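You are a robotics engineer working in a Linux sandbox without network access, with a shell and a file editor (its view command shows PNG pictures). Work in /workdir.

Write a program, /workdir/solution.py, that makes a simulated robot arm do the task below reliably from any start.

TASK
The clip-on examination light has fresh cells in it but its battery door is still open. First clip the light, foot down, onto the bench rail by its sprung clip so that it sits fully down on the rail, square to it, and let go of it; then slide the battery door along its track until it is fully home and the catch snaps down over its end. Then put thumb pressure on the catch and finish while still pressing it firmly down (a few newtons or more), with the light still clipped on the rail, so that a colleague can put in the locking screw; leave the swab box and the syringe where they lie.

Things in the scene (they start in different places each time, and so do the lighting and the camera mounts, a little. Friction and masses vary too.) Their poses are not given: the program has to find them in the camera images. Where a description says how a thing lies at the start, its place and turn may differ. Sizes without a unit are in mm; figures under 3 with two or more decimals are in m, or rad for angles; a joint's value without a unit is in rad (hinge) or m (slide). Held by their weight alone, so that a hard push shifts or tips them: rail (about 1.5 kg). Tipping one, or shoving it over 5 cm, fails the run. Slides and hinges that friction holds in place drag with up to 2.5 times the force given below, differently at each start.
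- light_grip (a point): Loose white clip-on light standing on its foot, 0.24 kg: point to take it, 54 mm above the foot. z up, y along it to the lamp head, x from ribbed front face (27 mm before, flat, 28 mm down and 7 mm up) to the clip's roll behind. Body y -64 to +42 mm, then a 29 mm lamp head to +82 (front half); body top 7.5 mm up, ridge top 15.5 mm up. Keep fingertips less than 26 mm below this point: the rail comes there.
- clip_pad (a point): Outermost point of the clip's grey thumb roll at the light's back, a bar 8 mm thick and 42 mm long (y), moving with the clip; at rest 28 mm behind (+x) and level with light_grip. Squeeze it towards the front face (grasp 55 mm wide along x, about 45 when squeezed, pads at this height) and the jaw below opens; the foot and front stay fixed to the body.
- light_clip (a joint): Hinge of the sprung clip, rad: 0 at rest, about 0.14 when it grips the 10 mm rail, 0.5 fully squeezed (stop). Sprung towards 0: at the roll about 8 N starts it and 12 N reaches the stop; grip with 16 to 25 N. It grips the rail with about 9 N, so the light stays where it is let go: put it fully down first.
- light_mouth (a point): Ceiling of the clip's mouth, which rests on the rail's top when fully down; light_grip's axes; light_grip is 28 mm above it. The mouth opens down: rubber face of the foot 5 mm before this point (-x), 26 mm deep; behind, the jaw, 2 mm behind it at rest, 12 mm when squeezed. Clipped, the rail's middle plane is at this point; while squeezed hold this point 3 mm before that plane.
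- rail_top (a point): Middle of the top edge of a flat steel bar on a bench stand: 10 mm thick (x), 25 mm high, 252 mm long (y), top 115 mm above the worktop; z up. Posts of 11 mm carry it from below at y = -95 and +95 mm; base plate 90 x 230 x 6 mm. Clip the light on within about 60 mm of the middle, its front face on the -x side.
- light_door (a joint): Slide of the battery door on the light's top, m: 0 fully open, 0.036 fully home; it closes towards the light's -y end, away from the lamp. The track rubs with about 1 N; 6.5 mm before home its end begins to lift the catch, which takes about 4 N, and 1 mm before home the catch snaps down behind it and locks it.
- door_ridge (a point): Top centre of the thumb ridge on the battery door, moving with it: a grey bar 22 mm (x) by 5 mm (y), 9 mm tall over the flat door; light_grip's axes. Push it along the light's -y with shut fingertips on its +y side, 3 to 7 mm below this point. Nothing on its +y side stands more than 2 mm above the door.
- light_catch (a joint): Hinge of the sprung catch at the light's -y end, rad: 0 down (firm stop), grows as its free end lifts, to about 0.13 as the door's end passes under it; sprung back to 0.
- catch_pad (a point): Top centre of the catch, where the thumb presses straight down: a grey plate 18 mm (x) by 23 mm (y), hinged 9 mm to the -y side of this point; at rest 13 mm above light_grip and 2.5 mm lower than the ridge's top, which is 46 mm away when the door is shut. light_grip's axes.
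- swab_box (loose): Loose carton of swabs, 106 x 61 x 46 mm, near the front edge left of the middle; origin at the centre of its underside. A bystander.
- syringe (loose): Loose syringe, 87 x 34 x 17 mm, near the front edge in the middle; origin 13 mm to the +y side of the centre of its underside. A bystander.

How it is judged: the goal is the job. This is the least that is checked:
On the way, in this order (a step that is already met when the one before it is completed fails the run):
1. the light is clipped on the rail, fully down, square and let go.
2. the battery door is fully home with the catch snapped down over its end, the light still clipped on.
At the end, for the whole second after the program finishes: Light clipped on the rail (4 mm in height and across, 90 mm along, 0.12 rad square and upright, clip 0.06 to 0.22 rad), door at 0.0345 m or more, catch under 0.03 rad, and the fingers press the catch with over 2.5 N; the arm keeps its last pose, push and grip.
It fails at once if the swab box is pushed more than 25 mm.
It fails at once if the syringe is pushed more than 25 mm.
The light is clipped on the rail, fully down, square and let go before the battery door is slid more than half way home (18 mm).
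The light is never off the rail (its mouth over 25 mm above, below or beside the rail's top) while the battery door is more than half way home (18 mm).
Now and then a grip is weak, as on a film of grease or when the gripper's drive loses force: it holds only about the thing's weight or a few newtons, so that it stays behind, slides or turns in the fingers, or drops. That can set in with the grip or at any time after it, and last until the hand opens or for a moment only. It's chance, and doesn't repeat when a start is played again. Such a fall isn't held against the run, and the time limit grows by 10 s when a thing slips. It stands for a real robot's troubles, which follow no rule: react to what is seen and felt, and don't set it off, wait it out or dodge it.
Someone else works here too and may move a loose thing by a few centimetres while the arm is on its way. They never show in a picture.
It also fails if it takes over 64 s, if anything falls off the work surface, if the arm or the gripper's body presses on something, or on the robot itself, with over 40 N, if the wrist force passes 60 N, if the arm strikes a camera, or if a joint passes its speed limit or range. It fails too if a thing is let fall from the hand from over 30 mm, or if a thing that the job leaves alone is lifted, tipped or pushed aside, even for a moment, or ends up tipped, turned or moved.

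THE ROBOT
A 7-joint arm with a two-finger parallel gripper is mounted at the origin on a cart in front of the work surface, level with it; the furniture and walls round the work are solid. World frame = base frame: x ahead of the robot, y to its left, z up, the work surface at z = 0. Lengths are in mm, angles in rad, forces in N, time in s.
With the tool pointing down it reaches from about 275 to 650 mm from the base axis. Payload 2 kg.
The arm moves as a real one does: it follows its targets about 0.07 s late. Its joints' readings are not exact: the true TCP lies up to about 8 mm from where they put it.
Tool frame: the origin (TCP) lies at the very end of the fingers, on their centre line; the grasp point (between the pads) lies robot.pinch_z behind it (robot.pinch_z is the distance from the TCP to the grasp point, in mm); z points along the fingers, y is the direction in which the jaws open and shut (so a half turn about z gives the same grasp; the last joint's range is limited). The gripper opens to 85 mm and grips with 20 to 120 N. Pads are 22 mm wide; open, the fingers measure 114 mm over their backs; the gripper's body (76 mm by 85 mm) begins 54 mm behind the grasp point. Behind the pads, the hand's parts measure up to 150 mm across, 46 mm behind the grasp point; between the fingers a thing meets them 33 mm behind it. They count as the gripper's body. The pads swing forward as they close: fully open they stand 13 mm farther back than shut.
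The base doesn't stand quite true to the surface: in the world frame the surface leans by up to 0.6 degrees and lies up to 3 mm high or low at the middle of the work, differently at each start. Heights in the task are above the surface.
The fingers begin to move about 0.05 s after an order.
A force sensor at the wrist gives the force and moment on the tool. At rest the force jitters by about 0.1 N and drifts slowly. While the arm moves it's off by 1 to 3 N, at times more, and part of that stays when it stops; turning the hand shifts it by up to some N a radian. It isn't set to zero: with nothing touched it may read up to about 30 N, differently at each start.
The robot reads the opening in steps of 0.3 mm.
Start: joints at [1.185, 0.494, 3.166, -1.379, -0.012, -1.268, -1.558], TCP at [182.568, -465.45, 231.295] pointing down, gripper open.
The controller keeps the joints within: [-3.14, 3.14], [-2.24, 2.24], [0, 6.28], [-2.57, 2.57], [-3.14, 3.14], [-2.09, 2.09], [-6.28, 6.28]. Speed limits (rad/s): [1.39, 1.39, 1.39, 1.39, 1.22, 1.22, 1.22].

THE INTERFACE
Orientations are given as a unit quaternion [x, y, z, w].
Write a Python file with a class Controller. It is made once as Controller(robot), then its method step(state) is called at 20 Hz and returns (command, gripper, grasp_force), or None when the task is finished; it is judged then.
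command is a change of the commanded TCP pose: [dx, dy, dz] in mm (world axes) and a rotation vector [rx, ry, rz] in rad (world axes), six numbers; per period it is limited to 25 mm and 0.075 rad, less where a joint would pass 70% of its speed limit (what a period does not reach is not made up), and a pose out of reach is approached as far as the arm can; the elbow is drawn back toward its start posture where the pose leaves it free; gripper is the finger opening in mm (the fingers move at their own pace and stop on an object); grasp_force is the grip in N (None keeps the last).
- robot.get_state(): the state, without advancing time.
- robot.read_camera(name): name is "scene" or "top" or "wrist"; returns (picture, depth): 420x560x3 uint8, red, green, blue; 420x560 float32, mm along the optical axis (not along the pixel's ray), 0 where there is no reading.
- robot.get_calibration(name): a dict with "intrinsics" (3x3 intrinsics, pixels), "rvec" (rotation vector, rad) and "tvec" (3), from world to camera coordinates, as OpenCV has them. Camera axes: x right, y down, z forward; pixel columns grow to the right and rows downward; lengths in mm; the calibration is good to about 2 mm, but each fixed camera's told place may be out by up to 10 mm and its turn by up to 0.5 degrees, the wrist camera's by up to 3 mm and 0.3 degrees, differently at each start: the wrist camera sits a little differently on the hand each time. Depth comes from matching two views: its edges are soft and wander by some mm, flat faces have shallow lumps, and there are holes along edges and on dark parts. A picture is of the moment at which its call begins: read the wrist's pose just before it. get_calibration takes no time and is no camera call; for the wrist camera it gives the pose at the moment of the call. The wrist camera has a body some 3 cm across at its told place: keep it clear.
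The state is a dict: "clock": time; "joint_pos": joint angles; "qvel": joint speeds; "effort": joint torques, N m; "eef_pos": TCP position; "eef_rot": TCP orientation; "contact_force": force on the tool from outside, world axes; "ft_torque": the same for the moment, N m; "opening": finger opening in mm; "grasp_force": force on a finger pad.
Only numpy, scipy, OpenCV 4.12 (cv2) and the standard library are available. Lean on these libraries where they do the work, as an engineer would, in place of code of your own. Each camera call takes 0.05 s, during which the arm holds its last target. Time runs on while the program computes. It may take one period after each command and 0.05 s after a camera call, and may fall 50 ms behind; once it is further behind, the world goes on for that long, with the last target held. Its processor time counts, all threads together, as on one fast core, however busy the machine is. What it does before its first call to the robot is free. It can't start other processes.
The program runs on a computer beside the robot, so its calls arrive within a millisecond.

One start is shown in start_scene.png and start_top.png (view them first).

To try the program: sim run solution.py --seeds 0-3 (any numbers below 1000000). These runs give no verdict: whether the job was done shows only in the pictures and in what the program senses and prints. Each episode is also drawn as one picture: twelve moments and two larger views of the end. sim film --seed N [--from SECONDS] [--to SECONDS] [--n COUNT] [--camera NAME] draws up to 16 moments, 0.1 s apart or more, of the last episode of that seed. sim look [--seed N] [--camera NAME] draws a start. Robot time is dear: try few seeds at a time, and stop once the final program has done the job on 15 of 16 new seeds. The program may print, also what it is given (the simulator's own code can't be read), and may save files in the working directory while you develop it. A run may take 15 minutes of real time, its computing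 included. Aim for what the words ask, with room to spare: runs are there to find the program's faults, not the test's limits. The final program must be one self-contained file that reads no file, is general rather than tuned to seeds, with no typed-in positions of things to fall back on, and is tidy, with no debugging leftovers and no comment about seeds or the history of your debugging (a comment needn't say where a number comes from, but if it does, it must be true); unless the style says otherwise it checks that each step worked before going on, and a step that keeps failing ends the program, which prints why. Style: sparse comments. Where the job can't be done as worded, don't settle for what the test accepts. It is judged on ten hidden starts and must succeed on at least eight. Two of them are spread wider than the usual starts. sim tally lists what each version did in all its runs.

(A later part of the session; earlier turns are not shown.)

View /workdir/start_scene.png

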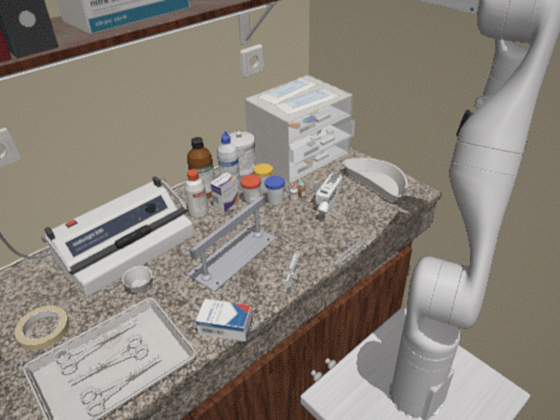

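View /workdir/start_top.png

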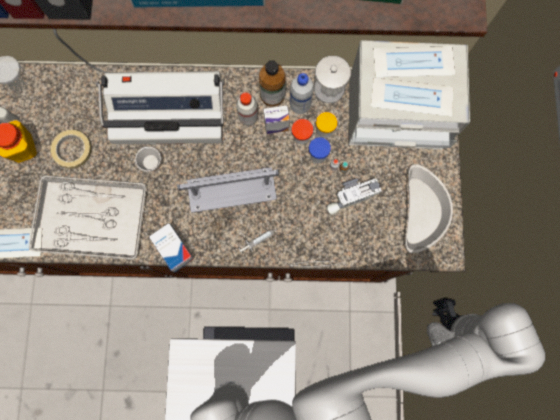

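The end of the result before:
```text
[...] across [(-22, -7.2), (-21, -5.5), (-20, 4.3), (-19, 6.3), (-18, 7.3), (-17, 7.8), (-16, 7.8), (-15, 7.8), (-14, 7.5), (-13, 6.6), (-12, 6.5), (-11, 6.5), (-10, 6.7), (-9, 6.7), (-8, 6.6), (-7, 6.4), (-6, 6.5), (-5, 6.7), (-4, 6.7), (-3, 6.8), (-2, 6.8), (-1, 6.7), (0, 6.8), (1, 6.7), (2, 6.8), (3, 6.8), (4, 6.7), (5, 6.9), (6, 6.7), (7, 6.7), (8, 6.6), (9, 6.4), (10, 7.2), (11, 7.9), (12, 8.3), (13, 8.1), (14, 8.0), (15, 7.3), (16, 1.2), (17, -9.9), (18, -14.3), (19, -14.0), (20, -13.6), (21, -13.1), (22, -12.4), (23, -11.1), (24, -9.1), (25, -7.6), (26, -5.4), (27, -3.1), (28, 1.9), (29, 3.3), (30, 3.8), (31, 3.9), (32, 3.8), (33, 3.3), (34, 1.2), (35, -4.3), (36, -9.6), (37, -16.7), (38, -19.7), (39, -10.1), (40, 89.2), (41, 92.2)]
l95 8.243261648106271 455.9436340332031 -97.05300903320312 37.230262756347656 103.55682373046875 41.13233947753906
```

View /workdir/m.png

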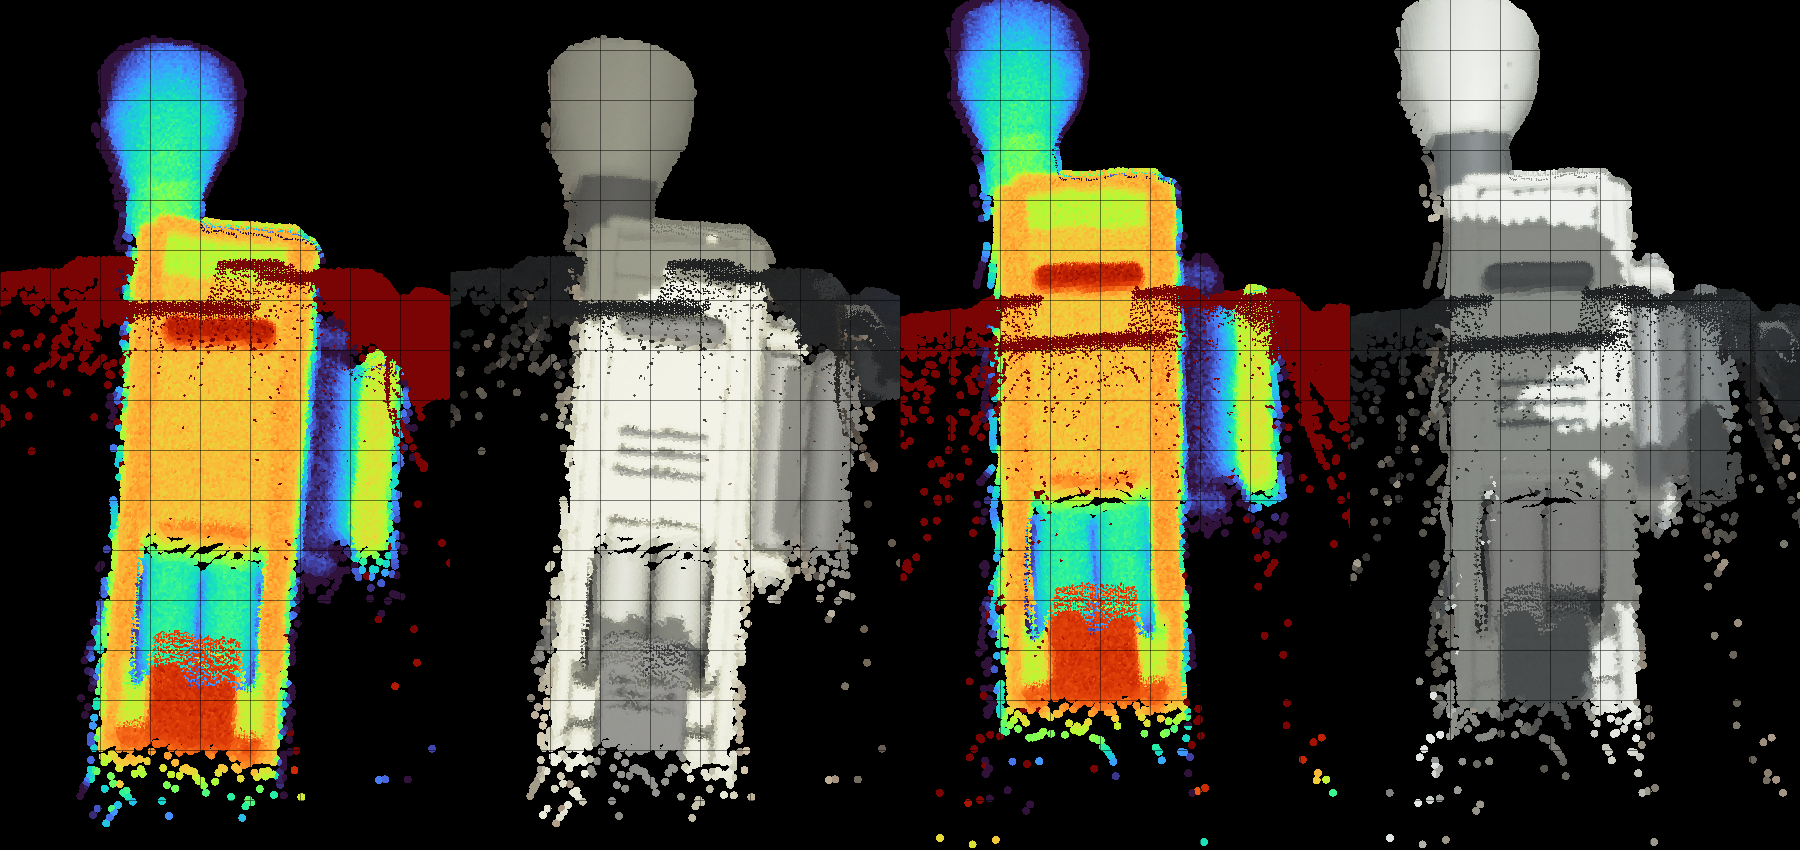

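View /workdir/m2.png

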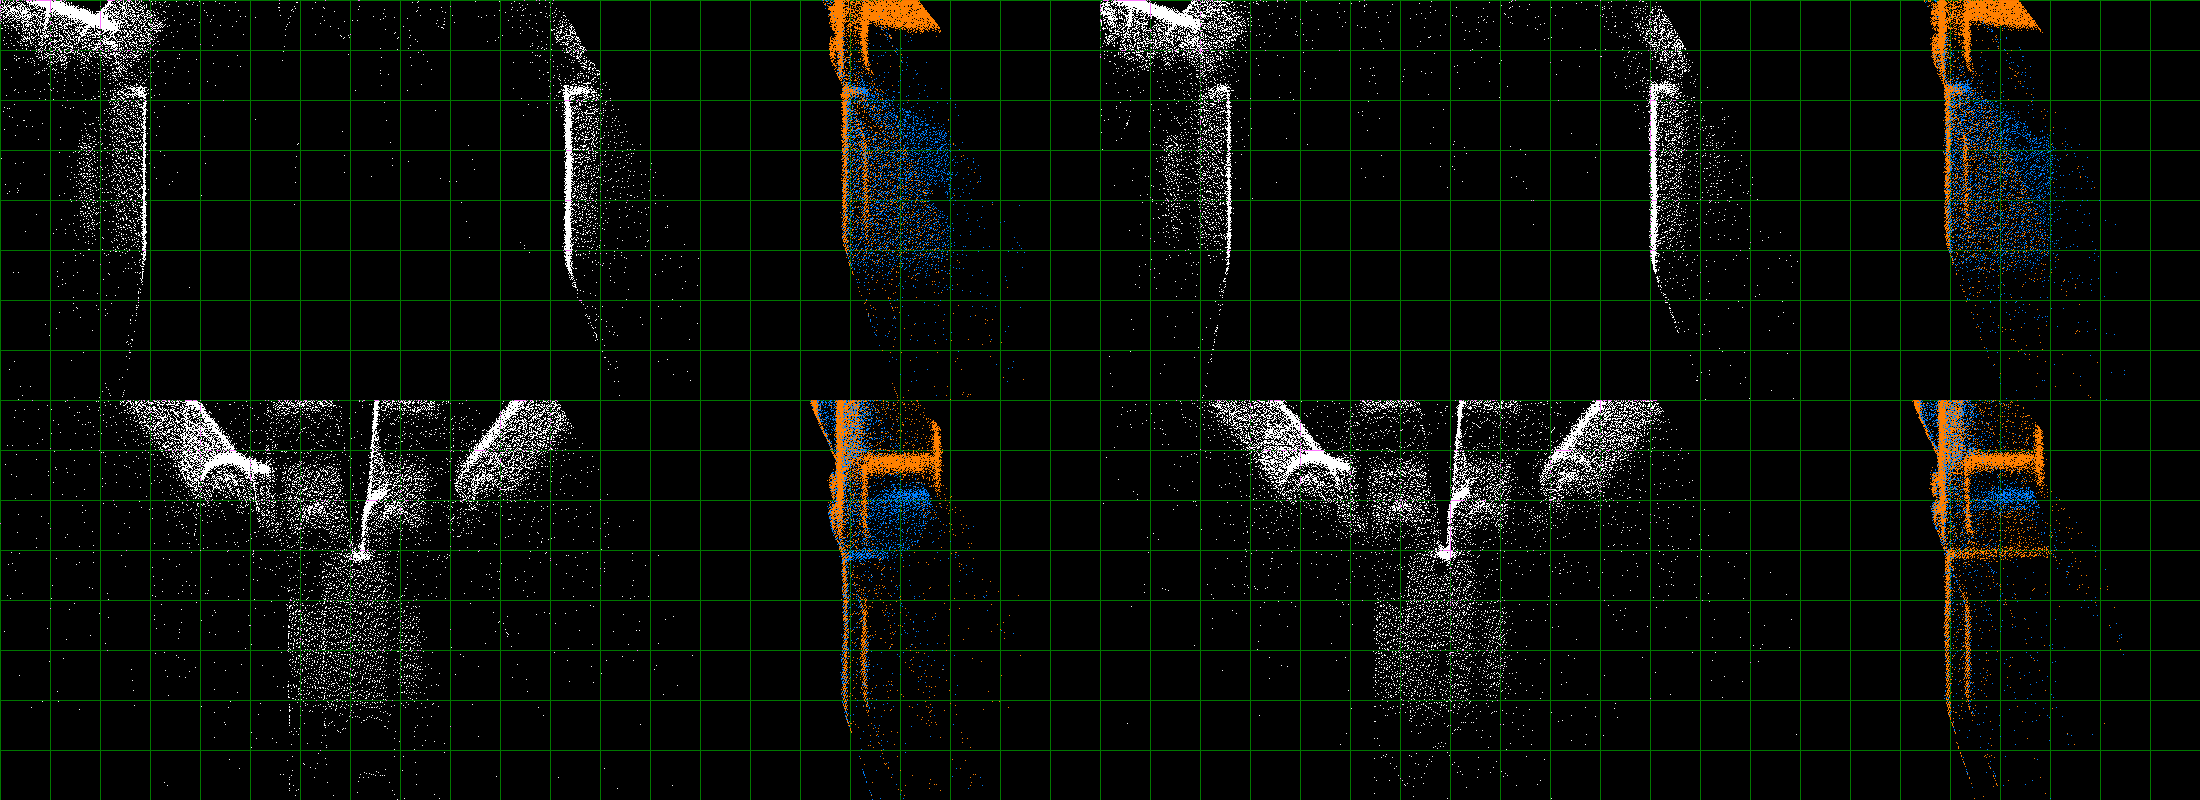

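```bash
cd /workdir; cat > per.py <<'E'
"""Clip the examination light on the rail, shut its battery door and press the catch."""
import cv2
import numpy as np
from scipy.spatial.transform import Rotation

DT = 0.05
X, Y, Z = np.eye(3)

# The light, in light_grip's frame (mm).
GRIP_HEIGHT = 54.0
MOUTH_DEPTH = 28.0
FRONT_X = -27.0
MIDDLE_X = -9.0
END_Y = 42.0
DOOR_Z, RIM_Z, RIDGE_Z, CATCH_Z = 6.5, 7.6, 15.5, 13.0
CATCH_Y = -52.0
RIDGE_HOME_Y = CATCH_Y + 46.0

RAIL_HEIGHT = 115.0
PAD_HALF_WIDTH = 11.0
OPEN_PAD_TOP = -51.5

# Search patterns: (weight, band of heights over the bench, boxes as x0, x1, y0, y1).
LIGHT_PATTERN = [
    (0.35, (46, 76), [(-24, 6, -60, 38)]),
    (0.15, (30, 60), [(-21, -5, 48, 76)]),
    (0.10, (35, 66), [(20, 26, -17, 17)]),
    (0.40, (-20, 32), [(-42, -34, -66, 84), (16, 26, 38, 84), (16, 26, -66, -38),
                       (36, 42, -24, 24), (-30, 12, 90, 96), (-30, 12, -80, -74)]),
]
RAIL_PATTERN = [
    (0.6, (98, 128), [(-3, 3, -120, 120)]),
    (0.4, (-20, 85), [(-26, -16, -126, 126), (16, 26, -126, 126),
                      (-8, 8, 134, 146), (-8, 8, -146, -134)]),
]


class Failure(Exception):
    pass


def turn(rotvec):
    return Rotation.from_rotvec(rotvec).as_matrix()


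class Pose:
    def __init__(self, p=(0, 0, 0), R=np.eye(3)):
        self.p, self.R = np.array(p, float), R

    def __matmul__(self, other):
        return Pose(self.p + self.R @ other.p, self.R @ other.R)

    def inverse(self):
        return Pose(-self.R.T @ self.p, self.R.T)

    def at(self, x=0.0, y=0.0, z=0.0):
        return self @ Pose((x, y, z))

    def local(self, points):
        return (points - self.p) @ self.R

    def upright(self):
        return Pose(self.p, turn(Z * np.arctan2(-self.R[0, 1], self.R[1, 1])))

    def tilt(self):
        return np.arccos(min(self.R[2, 2], 1.0))


# Fingers down, jaws along the light's x, wrist camera on the lamp's side.
HAND = Pose(R=np.array([[0, -1, 0], [-1, 0, 0], [0, 0, -1.0]]))


class Shot:
    """A depth picture and the place it was taken from."""

    def __init__(self, calibration, depth, error=np.zeros(3)):
        self.K = np.array(calibration["intrinsics"])
        self.depth = depth
        self.camera = Pose(np.ravel(calibration["tvec"]), turn(np.ravel(calibration["rvec"]))).inverse()
        self.camera.p -= error

    def points(self, frame, stride=2):
        d = self.depth[::stride, ::stride]
        v, u = np.nonzero(d)
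        rays = (np.c_[u, v] * stride - self.K[:2, 2]) / np.diag(self.K)[:2]
        camera = frame.inverse() @ self.camera
        return (np.c_[rays, np.ones(len(u))] * d[v, u, None]) @ camera.R.T + camera.p

    def heights(self, frame, xs, ys, level):
        """Height of the surface seen through each node of a grid at z = level; NaN if unseen."""
        camera = frame.inverse() @ self.camera
        gx, gy = np.meshgrid(xs, ys)
        c = camera.local(np.dstack([gx, gy, np.full(gx.shape, level)]))
        uv = (c[..., :2] / c[..., 2:] * np.diag(self.K)[:2] + self.K[:2, 2]).astype(np.float32)
        d = cv2.remap(self.depth, uv, None, cv2.INTER_NEAREST)
        return np.where(d > 0, camera.p[2] + (level - camera.p[2]) * d / c[..., 2], np.nan)


def robust_fit(inputs, values, bands, start=None):
    """Linear fit (last coefficient is the constant) that drops outliers; also returns the inlier count."""
    A = np.c_[inputs, np.ones(len(values))]
    c = np.zeros(A.shape[1])
    if len(values) < 8:
        return c, 0
    c[-1] = np.median(values) if start is None else start
    for band in bands:
        keep = abs(values - A @ c) < band
        if keep.sum() < 8:
            return c, 0
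        c = np.linalg.lstsq(A[keep], values[keep], rcond=None)[0]
    return c, keep.sum()


def on_plane(frame, c):
    return frame @ Pose((0, 0, c[2]), turn([np.arctan(c[1]), -np.arctan(c[0]), 0]))


def bench_frame(shot, centre, half_size):
    frame = Pose((centre[0], centre[1], 0))
    q = shot.points(frame, 4)
    q = q[(abs(q) < (*half_size, 30)).all(1)]
    return on_plane(frame, robust_fit(q[:, :2], q[:, 2], (8, 4, 3))[0])


def search(shot, bench, half_size, pattern, level, yaws, cell=3.0):
    """Best match of a pattern over the bench: (score from 0 to 1, pose at the given level)."""
    n = int(max(np.hypot(max(map(abs, b[:2])), max(map(abs, b[2:])))
                for _, _, boxes in pattern for b in boxes) / cell) + 1
    xs, ys = (np.arange(-(k := int(s / cell) + n), k + 1) * cell for s in half_size)
    h = shot.heights(bench, xs, ys, level)
    h = np.where(np.isnan(h), cv2.medianBlur(np.nan_to_num(h, nan=-99).astype(np.float32), 3), h)
    gx, gy = np.meshgrid(*[np.arange(-n, n + 1) * cell] * 2)
    layers = np.dstack([(h > lo) & (h < hi) for _, (lo, hi), _ in pattern]).astype(np.float32)
    masks = [np.any([(gx >= a) & (gx <= b) & (gy >= c) & (gy <= d) for a, b, c, d in boxes], 0)
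             for _, _, boxes in pattern]
    kernel = np.dstack([m * (part[0] / m.sum()) for m, part in zip(masks, pattern)]).astype(np.float32)
    best = (-1.0, None)
    for yaw in yaws:
        turned = cv2.warpAffine(kernel, cv2.getRotationMatrix2D((n, n), -np.degrees(yaw), 1), kernel.shape[:2])
        _, score, _, (i, j) = cv2.minMaxLoc(cv2.matchTemplate(layers, turned, cv2.TM_CCORR))
        if score > best[0]:
            best = (score, bench @ Pose((xs[i + n], ys[j + n], level), turn(Z * yaw)))
    return best


def spans(h, xs, floor, ceiling, widths):
    """Rows of a height map that cross a free-standing strip: (row, middle of the strip)."""
    found = []
    for j, row in enumerate(h):
        seen = ~np.isnan(row)
        x, z = xs[seen], row[seen]
        steps = np.diff((z > floor).astype(int))
        rises, falls = np.nonzero(steps == 1)[0], np.nonzero(steps == -1)[0]
        for a in rises:
            for b in falls[falls > a]:
                left, right = x[a:a + 2].mean(), x[b:b + 2].mean()
                if widths[0] < right - left < widths[1] and z[a + 1:b + 1].max() < ceiling:
                    found.append((j, (left + right) / 2))
                    break
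    found = np.array(found).reshape(-1, 2)
    return found[:, 0].astype(int), found[:, 1]


def level_light(shot, light, bands):
    """Lay the light's frame on its door and the rims beside the door."""
    for band in bands:
        q = shot.points(light)
        across = abs(q[:, 0] - MIDDLE_X)
        door = (across < 10) & (q[:, 1] > -12) & (q[:, 1] < 30)
        rim = (across > 13) & (across < 16) & (q[:, 1] > -40) & (q[:, 1] < 38)
        q[:, 2] -= np.where(door, DOOR_Z, RIM_Z)
        q = q[(door | rim) & (abs(q[:, 2]) < band)]
        c, count = robust_fit(q[:, :2], q[:, 2], (band, band / 2, band / 4 + 0.5, 1.0))
        if count < 120:
            return None
        light = on_plane(light, c)
    return light


def end_offset(shot, light):
    """How far the body's end at the lamp lies beyond where the frame puts it."""
    ys = np.arange(END_Y - 20, END_Y + 20, 0.4)
    h = shot.heights(light, np.arange(-4, 3.0), ys, RIM_Z)
    top = np.mean((h > RIM_Z - 3) & (h < RIDGE_Z + 3), axis=1) > 0.5
    return ys[top].max() + 0.2 - END_Y if top.any() and not top[-1] else None


def fit_light(shot, light):
    """Refine the pose of a light whose top is in plain view; None if it isn't there."""
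    xs, ys = MIDDLE_X + np.arange(-32, 32, 0.4), np.arange(-56, 37.0)
    for bands in ((12, 5), (4,)):
        light = level_light(shot, light, bands)
        if light is None:
            return None
        rows, middles = spans(shot.heights(light, xs, ys, RIM_Z), xs, RIM_Z - 2.5, RIDGE_Z + 4, (31, 39))
        (slope, x), count = robust_fit(ys[rows], middles - MIDDLE_X, (6, 2, 1))
        if count < 20:
            return None
        light = light @ Pose((x, 0, 0), turn(-Z * np.arctan(slope)))
        y = end_offset(shot, light)
        if y is None:
            return None
        light = light.at(y=y)
    return light


def fit_rail(shot, rail):
    """Refine the rail's line and height; its place along its length stays as given."""
    xs, ys = np.arange(-28, 28, 0.4), np.arange(-115, 115.0)
    q = shot.points(rail)
    q = q[(abs(q) < (22, 115, 18)).all(1)]
    if len(q) < 100:
        return None
    counts, edges = np.histogram(q[:, 2], 24, (-18, 18))
    rail = rail.at(z=edges[counts.argmax()] + 0.75)
    for _ in range(2):
        h = shot.heights(rail, xs, ys, 0.0)
        rows, middles = spans(h, xs, -2.5, 4, (7.5, 12.5))
        (slope, x), count = robust_fit(ys[rows], middles, (6, 2, 1))
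        if count < 40:
            return None
        (pitch, z), count = robust_fit(ys[rows], h[rows, np.searchsorted(xs, middles)], (2, 1))
        if count < 30:
            return None
        rail = rail @ Pose((x, 0, z), turn([np.arctan(pitch), 0, -np.arctan(slope)]))
    return rail


def door_and_catch(shot, light):
    """The ridge's y and the height of the catch's free end, in the light's frame; None if unseen."""
    q = shot.points(light, 1)
    q = q[(abs(q[:, 0] - MIDDLE_X) < 7) & (q[:, 2] > RIM_Z + 2) & (q[:, 2] < RIDGE_Z + 6)]
    ridge = q[(q[:, 1] > RIDGE_HOME_Y - 8) & (q[:, 1] < END_Y) & (q[:, 2] > RIDGE_Z - 1.8)]
    catch = q[abs(q[:, 1] - CATCH_Y - 6) < 3]
    return (np.median(ridge[:, 1]) if len(ridge) > 30 else None,
            np.median(catch[:, 2]) if len(catch) > 30 else None)


def mount_error(shots, tool):
    """Offset of the wrist camera's told place, in tool axes, from its view of the open pads."""
    q = np.vstack([shot.points(tool, 1) for shot in shots])
    q = q[(abs(q - (0, 0, -38)) < (18, 56, 22)).all(1)]
    shank = q[abs(q[:, 2] + 34) < 10]
    faces = shank[abs(shank[:, 0] + 1) < 6, 1]
    y = (np.median(faces[faces > 30]) + np.median(faces[faces < -30])) / 2
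    x = np.median(shank[abs(abs(shank[:, 1] - y) - 46) < 1.5, 0])
    ledge = q[(abs(abs(q[:, 1] - y) - 45) < 1.5) & (abs(q[:, 0] - x - 3) < 1.5) & (q[:, 2] < -45)]
    error = np.array([x + PAD_HALF_WIDTH, y, np.median(ledge[:, 2]) - OPEN_PAD_TOP])
    return np.clip(np.nan_to_num(error), -4, 4)
E
cat > t.py <<'E'
from per import *
import pickle,glob,time
np.set_printoptions(precision=2,suppress=True,linewidth=200)
def S(p): return None if p is None else (p.p,Rotation.from_matrix(p.R).as_rotvec()*57.3)
for f in sorted(glob.glob('d/w_*')):
    o=pickle.load(open(f,'rb')); sh=Shot(o['top'][0],o['top'][2])
    t=time.process_time()
    b=bench_frame(sh,(500,-80),(200,400))
    s,l=search(sh,b,(170,380),LIGHT_PATTERN,54,np.arange(-np.pi,np.pi,.15)); print(s,S(l))
    s,r=search(sh,b,(170,380),RAIL_PATTERN,115,np.arange(-.9,.9,.04)); print(s,S(r),time.process_time()-t)
    for n in ('l230','l140','l140b','l95','r200','r150'):
        c,im,d,st=o[n]; sh=Shot(c,d); tool=Pose(st['eef_pos'],Rotation.from_quat(st['eef_rot']).as_matrix())
        print(n,'mount',mount_error([sh],tool))
        t=time.process_time()
        if n[0]=='l':
            b=bench_frame(sh,l.p,(130,130))
            s,l2=search(sh,b,(70,70),LIGHT_PATTERN,54,np.arange(-np.pi,np.pi,.1)); print('  ',s,S(l2),S(b),time.process_time()-t)
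            l3=fit_light(sh,l2); print('  ',S(l3),l3 and door_and_catch(sh,l3),time.process_time()-t)
        else: print('  ',S(fit_rail(sh,r)),time.process_time()-t)
E
python3 t.py
```

```text
0.9729781746864319 (array([ 518.38, -197.36,   50.34]), array([ 0.44,  0.34, 17.67]))
0.9558006525039673 (array([ 638.8 , -410.75,  109.08]), array([ 0.38,  0.41, -1.15])) 0.5005937919999999
l230 mount [ 0.03  1.22 -0.5 ]
   0.9626536965370178 (array([ 533.1 , -212.03,   60.65]), array([-0.39, -0.23, 20.54])) (array([ 518.38, -197.36,    6.48]), array([-0.34, -0.29,  0.  ])) 0.41402195100000005
   (array([ 532.94, -208.71,   60.64]), array([-0.63, -0.28, 13.62])) (np.float64(21.099638977477113), np.float64(12.579810191224738)) 0.4864409580000002
l140 mount [ 0.08  1.16 -0.44]
   0.9427550435066223 (array([ 530.09, -209.05,   60.27]), array([-0.36, -0.26, 14.81])) (array([ 518.38, -197.36,    6.14]), array([-0.32, -0.31,  0.  ])) 0.4359875689999999
   (array([ 532.96, -208.3 ,   60.22]), array([-0.48, -0.12, 13.38])) (np.float64(20.958917076377404), np.float64(12.767271530922926)) 0.4846270879999999
l140b mount [-0.    1.18 -0.43]
   0.9438917636871338 (array([ 530.11, -209.05,   60.26]), array([-0.35, -0.25, 14.81])) (array([ 518.38, -197.36,    6.13]), array([-0.32, -0.29,  0.  ])) 0.4426693909999999
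   (array([ 532.91, -207.9 ,   60.21]), array([-0.41, -0.23, 13.34])) (np.float64(20.721444690732646), np.float64(12.835348213447446)) 0.4831552379999997
l95 mount [ 0.04  1.18 -0.46]
   0.8143668174743652 (array([ 527.08, -206.08,   60.02]), array([-0.34, -0.28, 14.81])) (array([ 518.38, -197.36,    5.92]), array([-0.3 , -0.32,  0.  ])) 0.44777806200000025
   (array([ 532.72, -207.49,   60.05]), array([-0.42, -0.29, 13.28])) (np.float64(20.60140957358042), None) 0.4901003290000001
r200 mount [ 0.04  1.2  -0.45]
   None 0.0272499810000002
r150 mount [ 0.03  1.21 -0.53]
   None 0.02863581100000001
0.9715591669082642 (array([455.  , -89.31,  59.62]), array([ 0.31, -0.12, 43.46]))
0.9297293424606323 (array([ 650.01, -422.65,  118.72]), array([ 0.33,  0.01, -1.15])) 0.7682352359999998
l230 mount [ 0.55 -1.75 -0.93]
   0.9768951535224915 (array([454.36, -86.27,  63.08]), array([-0.3 , -0.63, 43.46])) (array([455.  , -89.31,   9.09]), array([-0.04, -0.68,  0.  ])) 0.36456611100000025
   (array([457.01, -84.86,  63.11]), array([-0.37, -0.69, 40.47])) (np.float64(21.54279681603719), np.float64(12.782788811396017)) 0.41917836300000033
l140 mount [ 0.51 -1.79 -1.02]
   0.9741492867469788 (array([457.28, -89.34,  62.77]), array([-0.26, -0.75, 43.46])) (array([455.  , -89.31,   8.74]), array([ 0.04, -0.77,  0.  ])) 0.444168189
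   (array([456.94, -84.16,  62.76]), array([-0.33, -0.62, 40.65])) (np.float64(21.941011218580464), np.float64(12.641628573043093)) 0.557357434
l140b mount [ 0.61 -1.77 -0.89]
   0.9734089970588684 (array([457.28, -86.35,  62.76]), array([-0.25, -0.75, 43.46])) (array([455.  , -89.31,   8.72]), array([ 0.04, -0.77,  0.  ])) 0.44747491300000064
   (array([456.87, -83.98,  62.84]), array([-0.07, -0.9 , 40.54])) (np.float64(21.747069628150527), np.float64(12.801014312897706)) 0.5351259480000001
l95 mount [ 0.46 -1.75 -0.88]
   0.9265763759613037 (array([457.15, -86.42,  62.66]), array([-0.23, -0.91, 43.46])) (array([455.  , -89.31,   8.61]), array([ 0.12, -0.9 ,  0.  ])) 0.4604067580000004
   (array([456.73, -83.52,  62.46]), array([-0.39, -0.47, 40.67])) (np.float64(21.640772372129696), np.float64(12.750696264314357)) 0.5067362879999999
r200 mount [ 0.62 -1.85 -0.87]
   None 0.016184767999999572
r150 mount [ 0.54 -1.79 -0.92]
   None 0.01638989699999982
```

```bash
cd /workdir; python3 - <<'E'
s=open('per.py').read()
s=s.replace('''    (0.6, (98, 128), [(-3, 3, -120, 120)]),
    (0.4, (-20, 85), [(-26, -16, -126, 126), (16, 26, -126, 126),
                      (-8, 8, 134, 146), (-8, 8, -146, -134)]),
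''','''    (0.4, (98, 128), [(-3, 3, -120, 120)]),
    (0.4, (-20, 30), [(-45, -20, -110, 110), (20, 45, -110, 110)]),
    (0.2, (-20, 85), [(-8, 8, 132, 144), (-8, 8, -144, -132)]),
''')
open('per.py','w').write(s)
E
python3 t.py | grep -v mount | cut -c1-150 | awk 'NR%12<3 || NR%12>10'
cat > ctl.py <<'E'


class Controller:
    GRIP_FORCE = 22.0
    STRADDLE = 68.0

    def __init__(self, robot):
        self.robot = robot
        self.opening = 85.0
        self.mount = np.zeros(3)
        self.plan = self.run()

    def step(self, state):
        self.sense(state)
        try:
            command = next(self.plan)
        except StopIteration:
            return None
        except Failure as failure:
            print(f"Gave up: {failure}")
            return None
        return command, self.opening, self.GRIP_FORCE

    def sense(self, state):
        self.state = state
        self.tool = Pose(state["eef_pos"], Rotation.from_quat(state["eef_rot"]).as_matrix())
        self.force = np.array(state["contact_force"])

    def note(self, text):
        print(f"{self.state['clock']:5.1f} s  {text}")

    def shoot(self, name="wrist"):
        self.sense(self.robot.get_state())
        calibration = self.robot.get_calibration(name)
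        error = self.tool.R @ self.mount if name == "wrist" else np.zeros(3)
        return Shot(calibration, self.robot.read_camera(name)[1], error)

    # Motion

    def wait(self, seconds):
        for _ in range(round(seconds / DT)):
            yield np.zeros(6)

    def nudge(self, shift):
        yield np.r_[shift, 0, 0, 0]

    def gap(self, goal):
        return np.r_[goal.p - self.tool.p, Rotation.from_matrix(goal.R @ self.tool.R.T).as_rotvec()]

    def move(self, goal, speed=250.0, guard=None, tolerance=0.7):
        """Straight move from rest to rest; False if the force changed by more than guard."""
        rest = self.force
        for _ in range(3):
            gap = self.gap(goal)
            length, angle = np.linalg.norm(gap[:3]), np.linalg.norm(gap[3:])
            if length < tolerance and angle < tolerance / 100:
                break
            seconds = max(1.5 * length / speed, 1.5 * angle / 0.7, np.sqrt(6 * length / 900))
            u = np.linspace(0, 1, int(seconds / DT) + 2)
            for share in np.r_[np.diff(u * u * (3 - 2 * u)), np.zeros(4)]:
                yield gap * share
                if guard and np.linalg.norm(self.force - rest) > guard:
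                    yield from self.nudge(-4 * gap[:3] / max(length, 4))
                    yield from self.wait(0.2)
                    return False
        return True

    def rise(self, z, speed=200.0):
        if self.tool.p[2] < z:
            yield from self.move(Pose((*self.tool.p[:2], z), self.tool.R), speed, tolerance=3)

    def tare(self):
        readings = []
        for _ in range(3):
            yield np.zeros(6)
            readings.append(self.force)
        return np.mean(readings, axis=0)

    def push(self, direction, distance, limit, speed, rest):
        """Creep along a direction until the force against it reaches the limit; True if it did."""
        for _ in range(int(np.ceil(distance / (speed * DT)))):
            resistance = (rest - self.force) @ direction
            if resistance > limit:
                return True
            yield from self.nudge(direction * speed * DT)
        return False

    def set_fingers(self, opening):
        self.opening = opening
        yield from self.wait(0.15)
        for _ in range(40):
            before = self.state["opening"]
            yield from self.wait(0.1)
            if abs(self.state["opening"] - before) < 0.4:
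                return

    # The job

    def run(self):
        self.mount = mount_error([self.shoot(), self.shoot()], self.tool)
        self.survey()
        yield from self.pick()
        held = yield from self.lift()
        yield from self.clip_on(held)
        yield from self.shut_door()
        yield from self.press_catch()

    def survey(self):
        shot = self.shoot("top")
        bench = bench_frame(shot, (490, -60), (200, 400))
        score, self.rail = search(shot, bench, (180, 300), RAIL_PATTERN, RAIL_HEIGHT, np.arange(-1.2, 1.2, 0.04))
        if score < 0.75:
            raise Failure("the rail is not to be seen")
        score2, self.light = search(shot, bench, (180, 400), LIGHT_PATTERN, GRIP_HEIGHT, np.arange(-np.pi, np.pi, 0.15))
        self.note(f"{score} {score2} {self.mount}")
        if score2 < 0.75:
            raise Failure("the light is not to be seen")

    def find_on_bench(self, reach):
        shot = self.shoot()
        bench = bench_frame(shot, self.light.p, (130, 130))
        yaw = np.arctan2(-self.light.R[0, 1], self.light.R[1, 1])
        score, light = search(shot, bench, (reach, reach), LIGHT_PATTERN, GRIP_HEIGHT, yaw + np.arange(-0.7, 0.75, 0.1))
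        return fit_light(shot, light) if score > 0.7 else None

    def pick(self):
        self.opening = self.STRADDLE
        yield from self.move(self.light.upright().at(y=-10, z=110) @ HAND, 300, tolerance=5)
        self.light = self.find_on_bench(70)
        yield from self.move(self.light.upright().at(z=30) @ HAND, guard=8)
        self.light = fit_light(self.shoot(), self.light)
        yield from self.move(self.light.at(x=-0.5, z=-18) @ HAND, 100, guard=6)
        self.shoot()
        yield from self.set_fingers(0)
        self.note(f"grip {self.state['opening']} {self.state['grasp_force']}")
        self.held = self.tool.inverse() @ self.light
        self.held.p[1] = self.state["opening"] / 2 + FRONT_X

    def in_hand(self, shot):
        light = level_light(shot, self.tool @ self.held, (12, 5, 3))
        y = end_offset(shot, light)
        held = self.tool.inverse() @ light.at(y=y)
        self.note(f"held {held.p} {Rotation.from_matrix(HAND.R @ held.R).as_rotvec()} {self.state['opening']}")
        return held

    def lift(self):
        self.in_hand(self.shoot())
        yield from self.rise(self.rail.p[2] + GRIP_HEIGHT - 18 + 28)
        return self.in_hand(self.shoot())

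    def clip_on(self, held):
        above = GRIP_HEIGHT + 18
        yield from self.move(self.rail.upright().at(x=-30, z=above) @ held.inverse())
        shot = self.shoot()
        held = self.in_hand(shot)
        rail = fit_rail(shot, self.rail)
        self.note(f"rail {rail.p} {self.rail.p} {Rotation.from_matrix(rail.R).as_rotvec()} {Rotation.from_matrix(self.rail.R).as_rotvec()}")
        self.rail = rail
        yield from self.move(self.rail.at(x=-3.3, z=GRIP_HEIGHT + 5) @ held.inverse())
        self.shoot()
        rest = yield from self.tare()
        yield from self.move(self.rail.at(x=-3.3, z=MOUTH_DEPTH + 3) @ held.inverse(), 40, guard=4)
        rest = yield from self.tare()
        hit = yield from self.push(-Z, 8, 4, 5, rest)
        yield from self.wait(0.2)
        self.note(f"seat {hit} {self.rail.local((self.tool @ held).p)} {self.force - rest}")
        self.in_hand(self.shoot())
        width = self.state["opening"]
        for k in range(1, 11):
            self.opening = width + 0.7 * k
            yield from self.nudge(self.rail.R[:, 0] * 0.65)
        yield from self.set_fingers(self.STRADDLE)
        self.light = self.rail.at(z=MOUTH_DEPTH)
        yield from self.rise(self.light.p[2] + 30)

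    def inspect(self):
        yield from self.move(self.light.at(x=MIDDLE_X, y=CATCH_Y, z=100) @ HAND, tolerance=3)
        shot = self.shoot()
        self.light = fit_light(shot, self.light)
        ridge, catch = door_and_catch(shot, self.light)
        rel = self.rail.inverse() @ self.light
        self.note(f"on rail {rel.p} {Rotation.from_matrix(rel.R).as_rotvec()} ridge {ridge} catch {catch}")
        return ridge, catch

    def shut_door(self):
        self.opening = 0
        ridge, catch = yield from self.inspect()
        start = self.light.at(x=MIDDLE_X, y=ridge + 2.5 + PAD_HALF_WIDTH + 4, z=RIDGE_Z - 4.5)
        yield from self.move(start.at(z=12) @ HAND)
        self.shoot()
        yield from self.move(start @ HAND, 40, guard=4)
        rest = yield from self.tare()
        along = -self.light.R[:, 1]
        hit = yield from self.push(along, ridge - RIDGE_HOME_Y + 4 - 9, 9, 25, rest)
        hit = yield from self.push(along, 9 + 2, 9, 8, rest)
        self.note(f"door {hit} {self.light.local(self.tool.p)} {self.force - rest}")
        yield from self.nudge(-3 * along)
        yield from self.wait(0.2)
        yield from self.rise(self.light.p[2] + 30)
        yield from self.inspect()

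    def press_catch(self):
        yield from self.move(self.light.at(x=MIDDLE_X + 2, y=CATCH_Y + 2, z=CATCH_Z + 4) @ HAND)
        rest = yield from self.tare()
        hit = yield from self.push(-Z, 10, 4, 4, rest)
        yield from self.wait(1.5)
        self.note(f"press {hit} {self.light.local(self.tool.p)} {self.force - rest}")
E
cat > dbg.py <<'E'


import pickle,time
np.set_printoptions(precision=3,suppress=True,linewidth=200)
_C=Controller
class Controller(_C):
    def __init__(s,r):
        super().__init__(r); s.log=[]; s.shots=[]; s.notes=[]; s.name='d/r_%d.pkl'%int(time.time()*1000); print(s.name)
        class W:
            def __getattr__(_,a): return getattr(r,a)
            def read_camera(_,n):
                st=r.get_state(); c=r.get_calibration(n); o=r.read_camera(n); s.shots.append((n,c,o[0],o[1],st)); return o
        s.robot=W()
    def note(s,t):
        s.notes.append((s.state['clock'],t)); super().note(t)
    def step(s,st):
        try: o=super().step(st)
        except Exception:
            import traceback; print(traceback.format_exc()[-600:]); o=None
        s.log.append((st,o))
        if o is None: pickle.dump(dict(log=s.log,shots=s.shots,notes=s.notes,mount=s.mount,rail=(s.rail.p,s.rail.R)),open(s.name,'wb'))
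        return o
E
cat per.py ctl.py dbg.py > dev.py
```

```text
0.9729781746864319 (array([ 518.38, -197.36,   50.34]), array([ 0.44,  0.34, 17.67]))
0.9075169563293457 (array([566.81,   6.24, 112.36]), array([0.38, 0.4 , 1.15])) 0.7086207540000001
   None 0.05623676200000016
   None 0.04256579299999963
0.9715591669082642 (array([455.  , -89.31,  59.62]), array([ 0.31, -0.12, 43.46]))
0.8985934257507324 (array([545.01,  81.34, 121.58]), array([  0.32,   0.05, -17.19])) 0.8745930670000002
   (array([546.1 ,  80.98, 125.3 ]), array([  0.66,  -0.  , -15.72])) 0.07696116599999936
   None 0.06265420300000013
```

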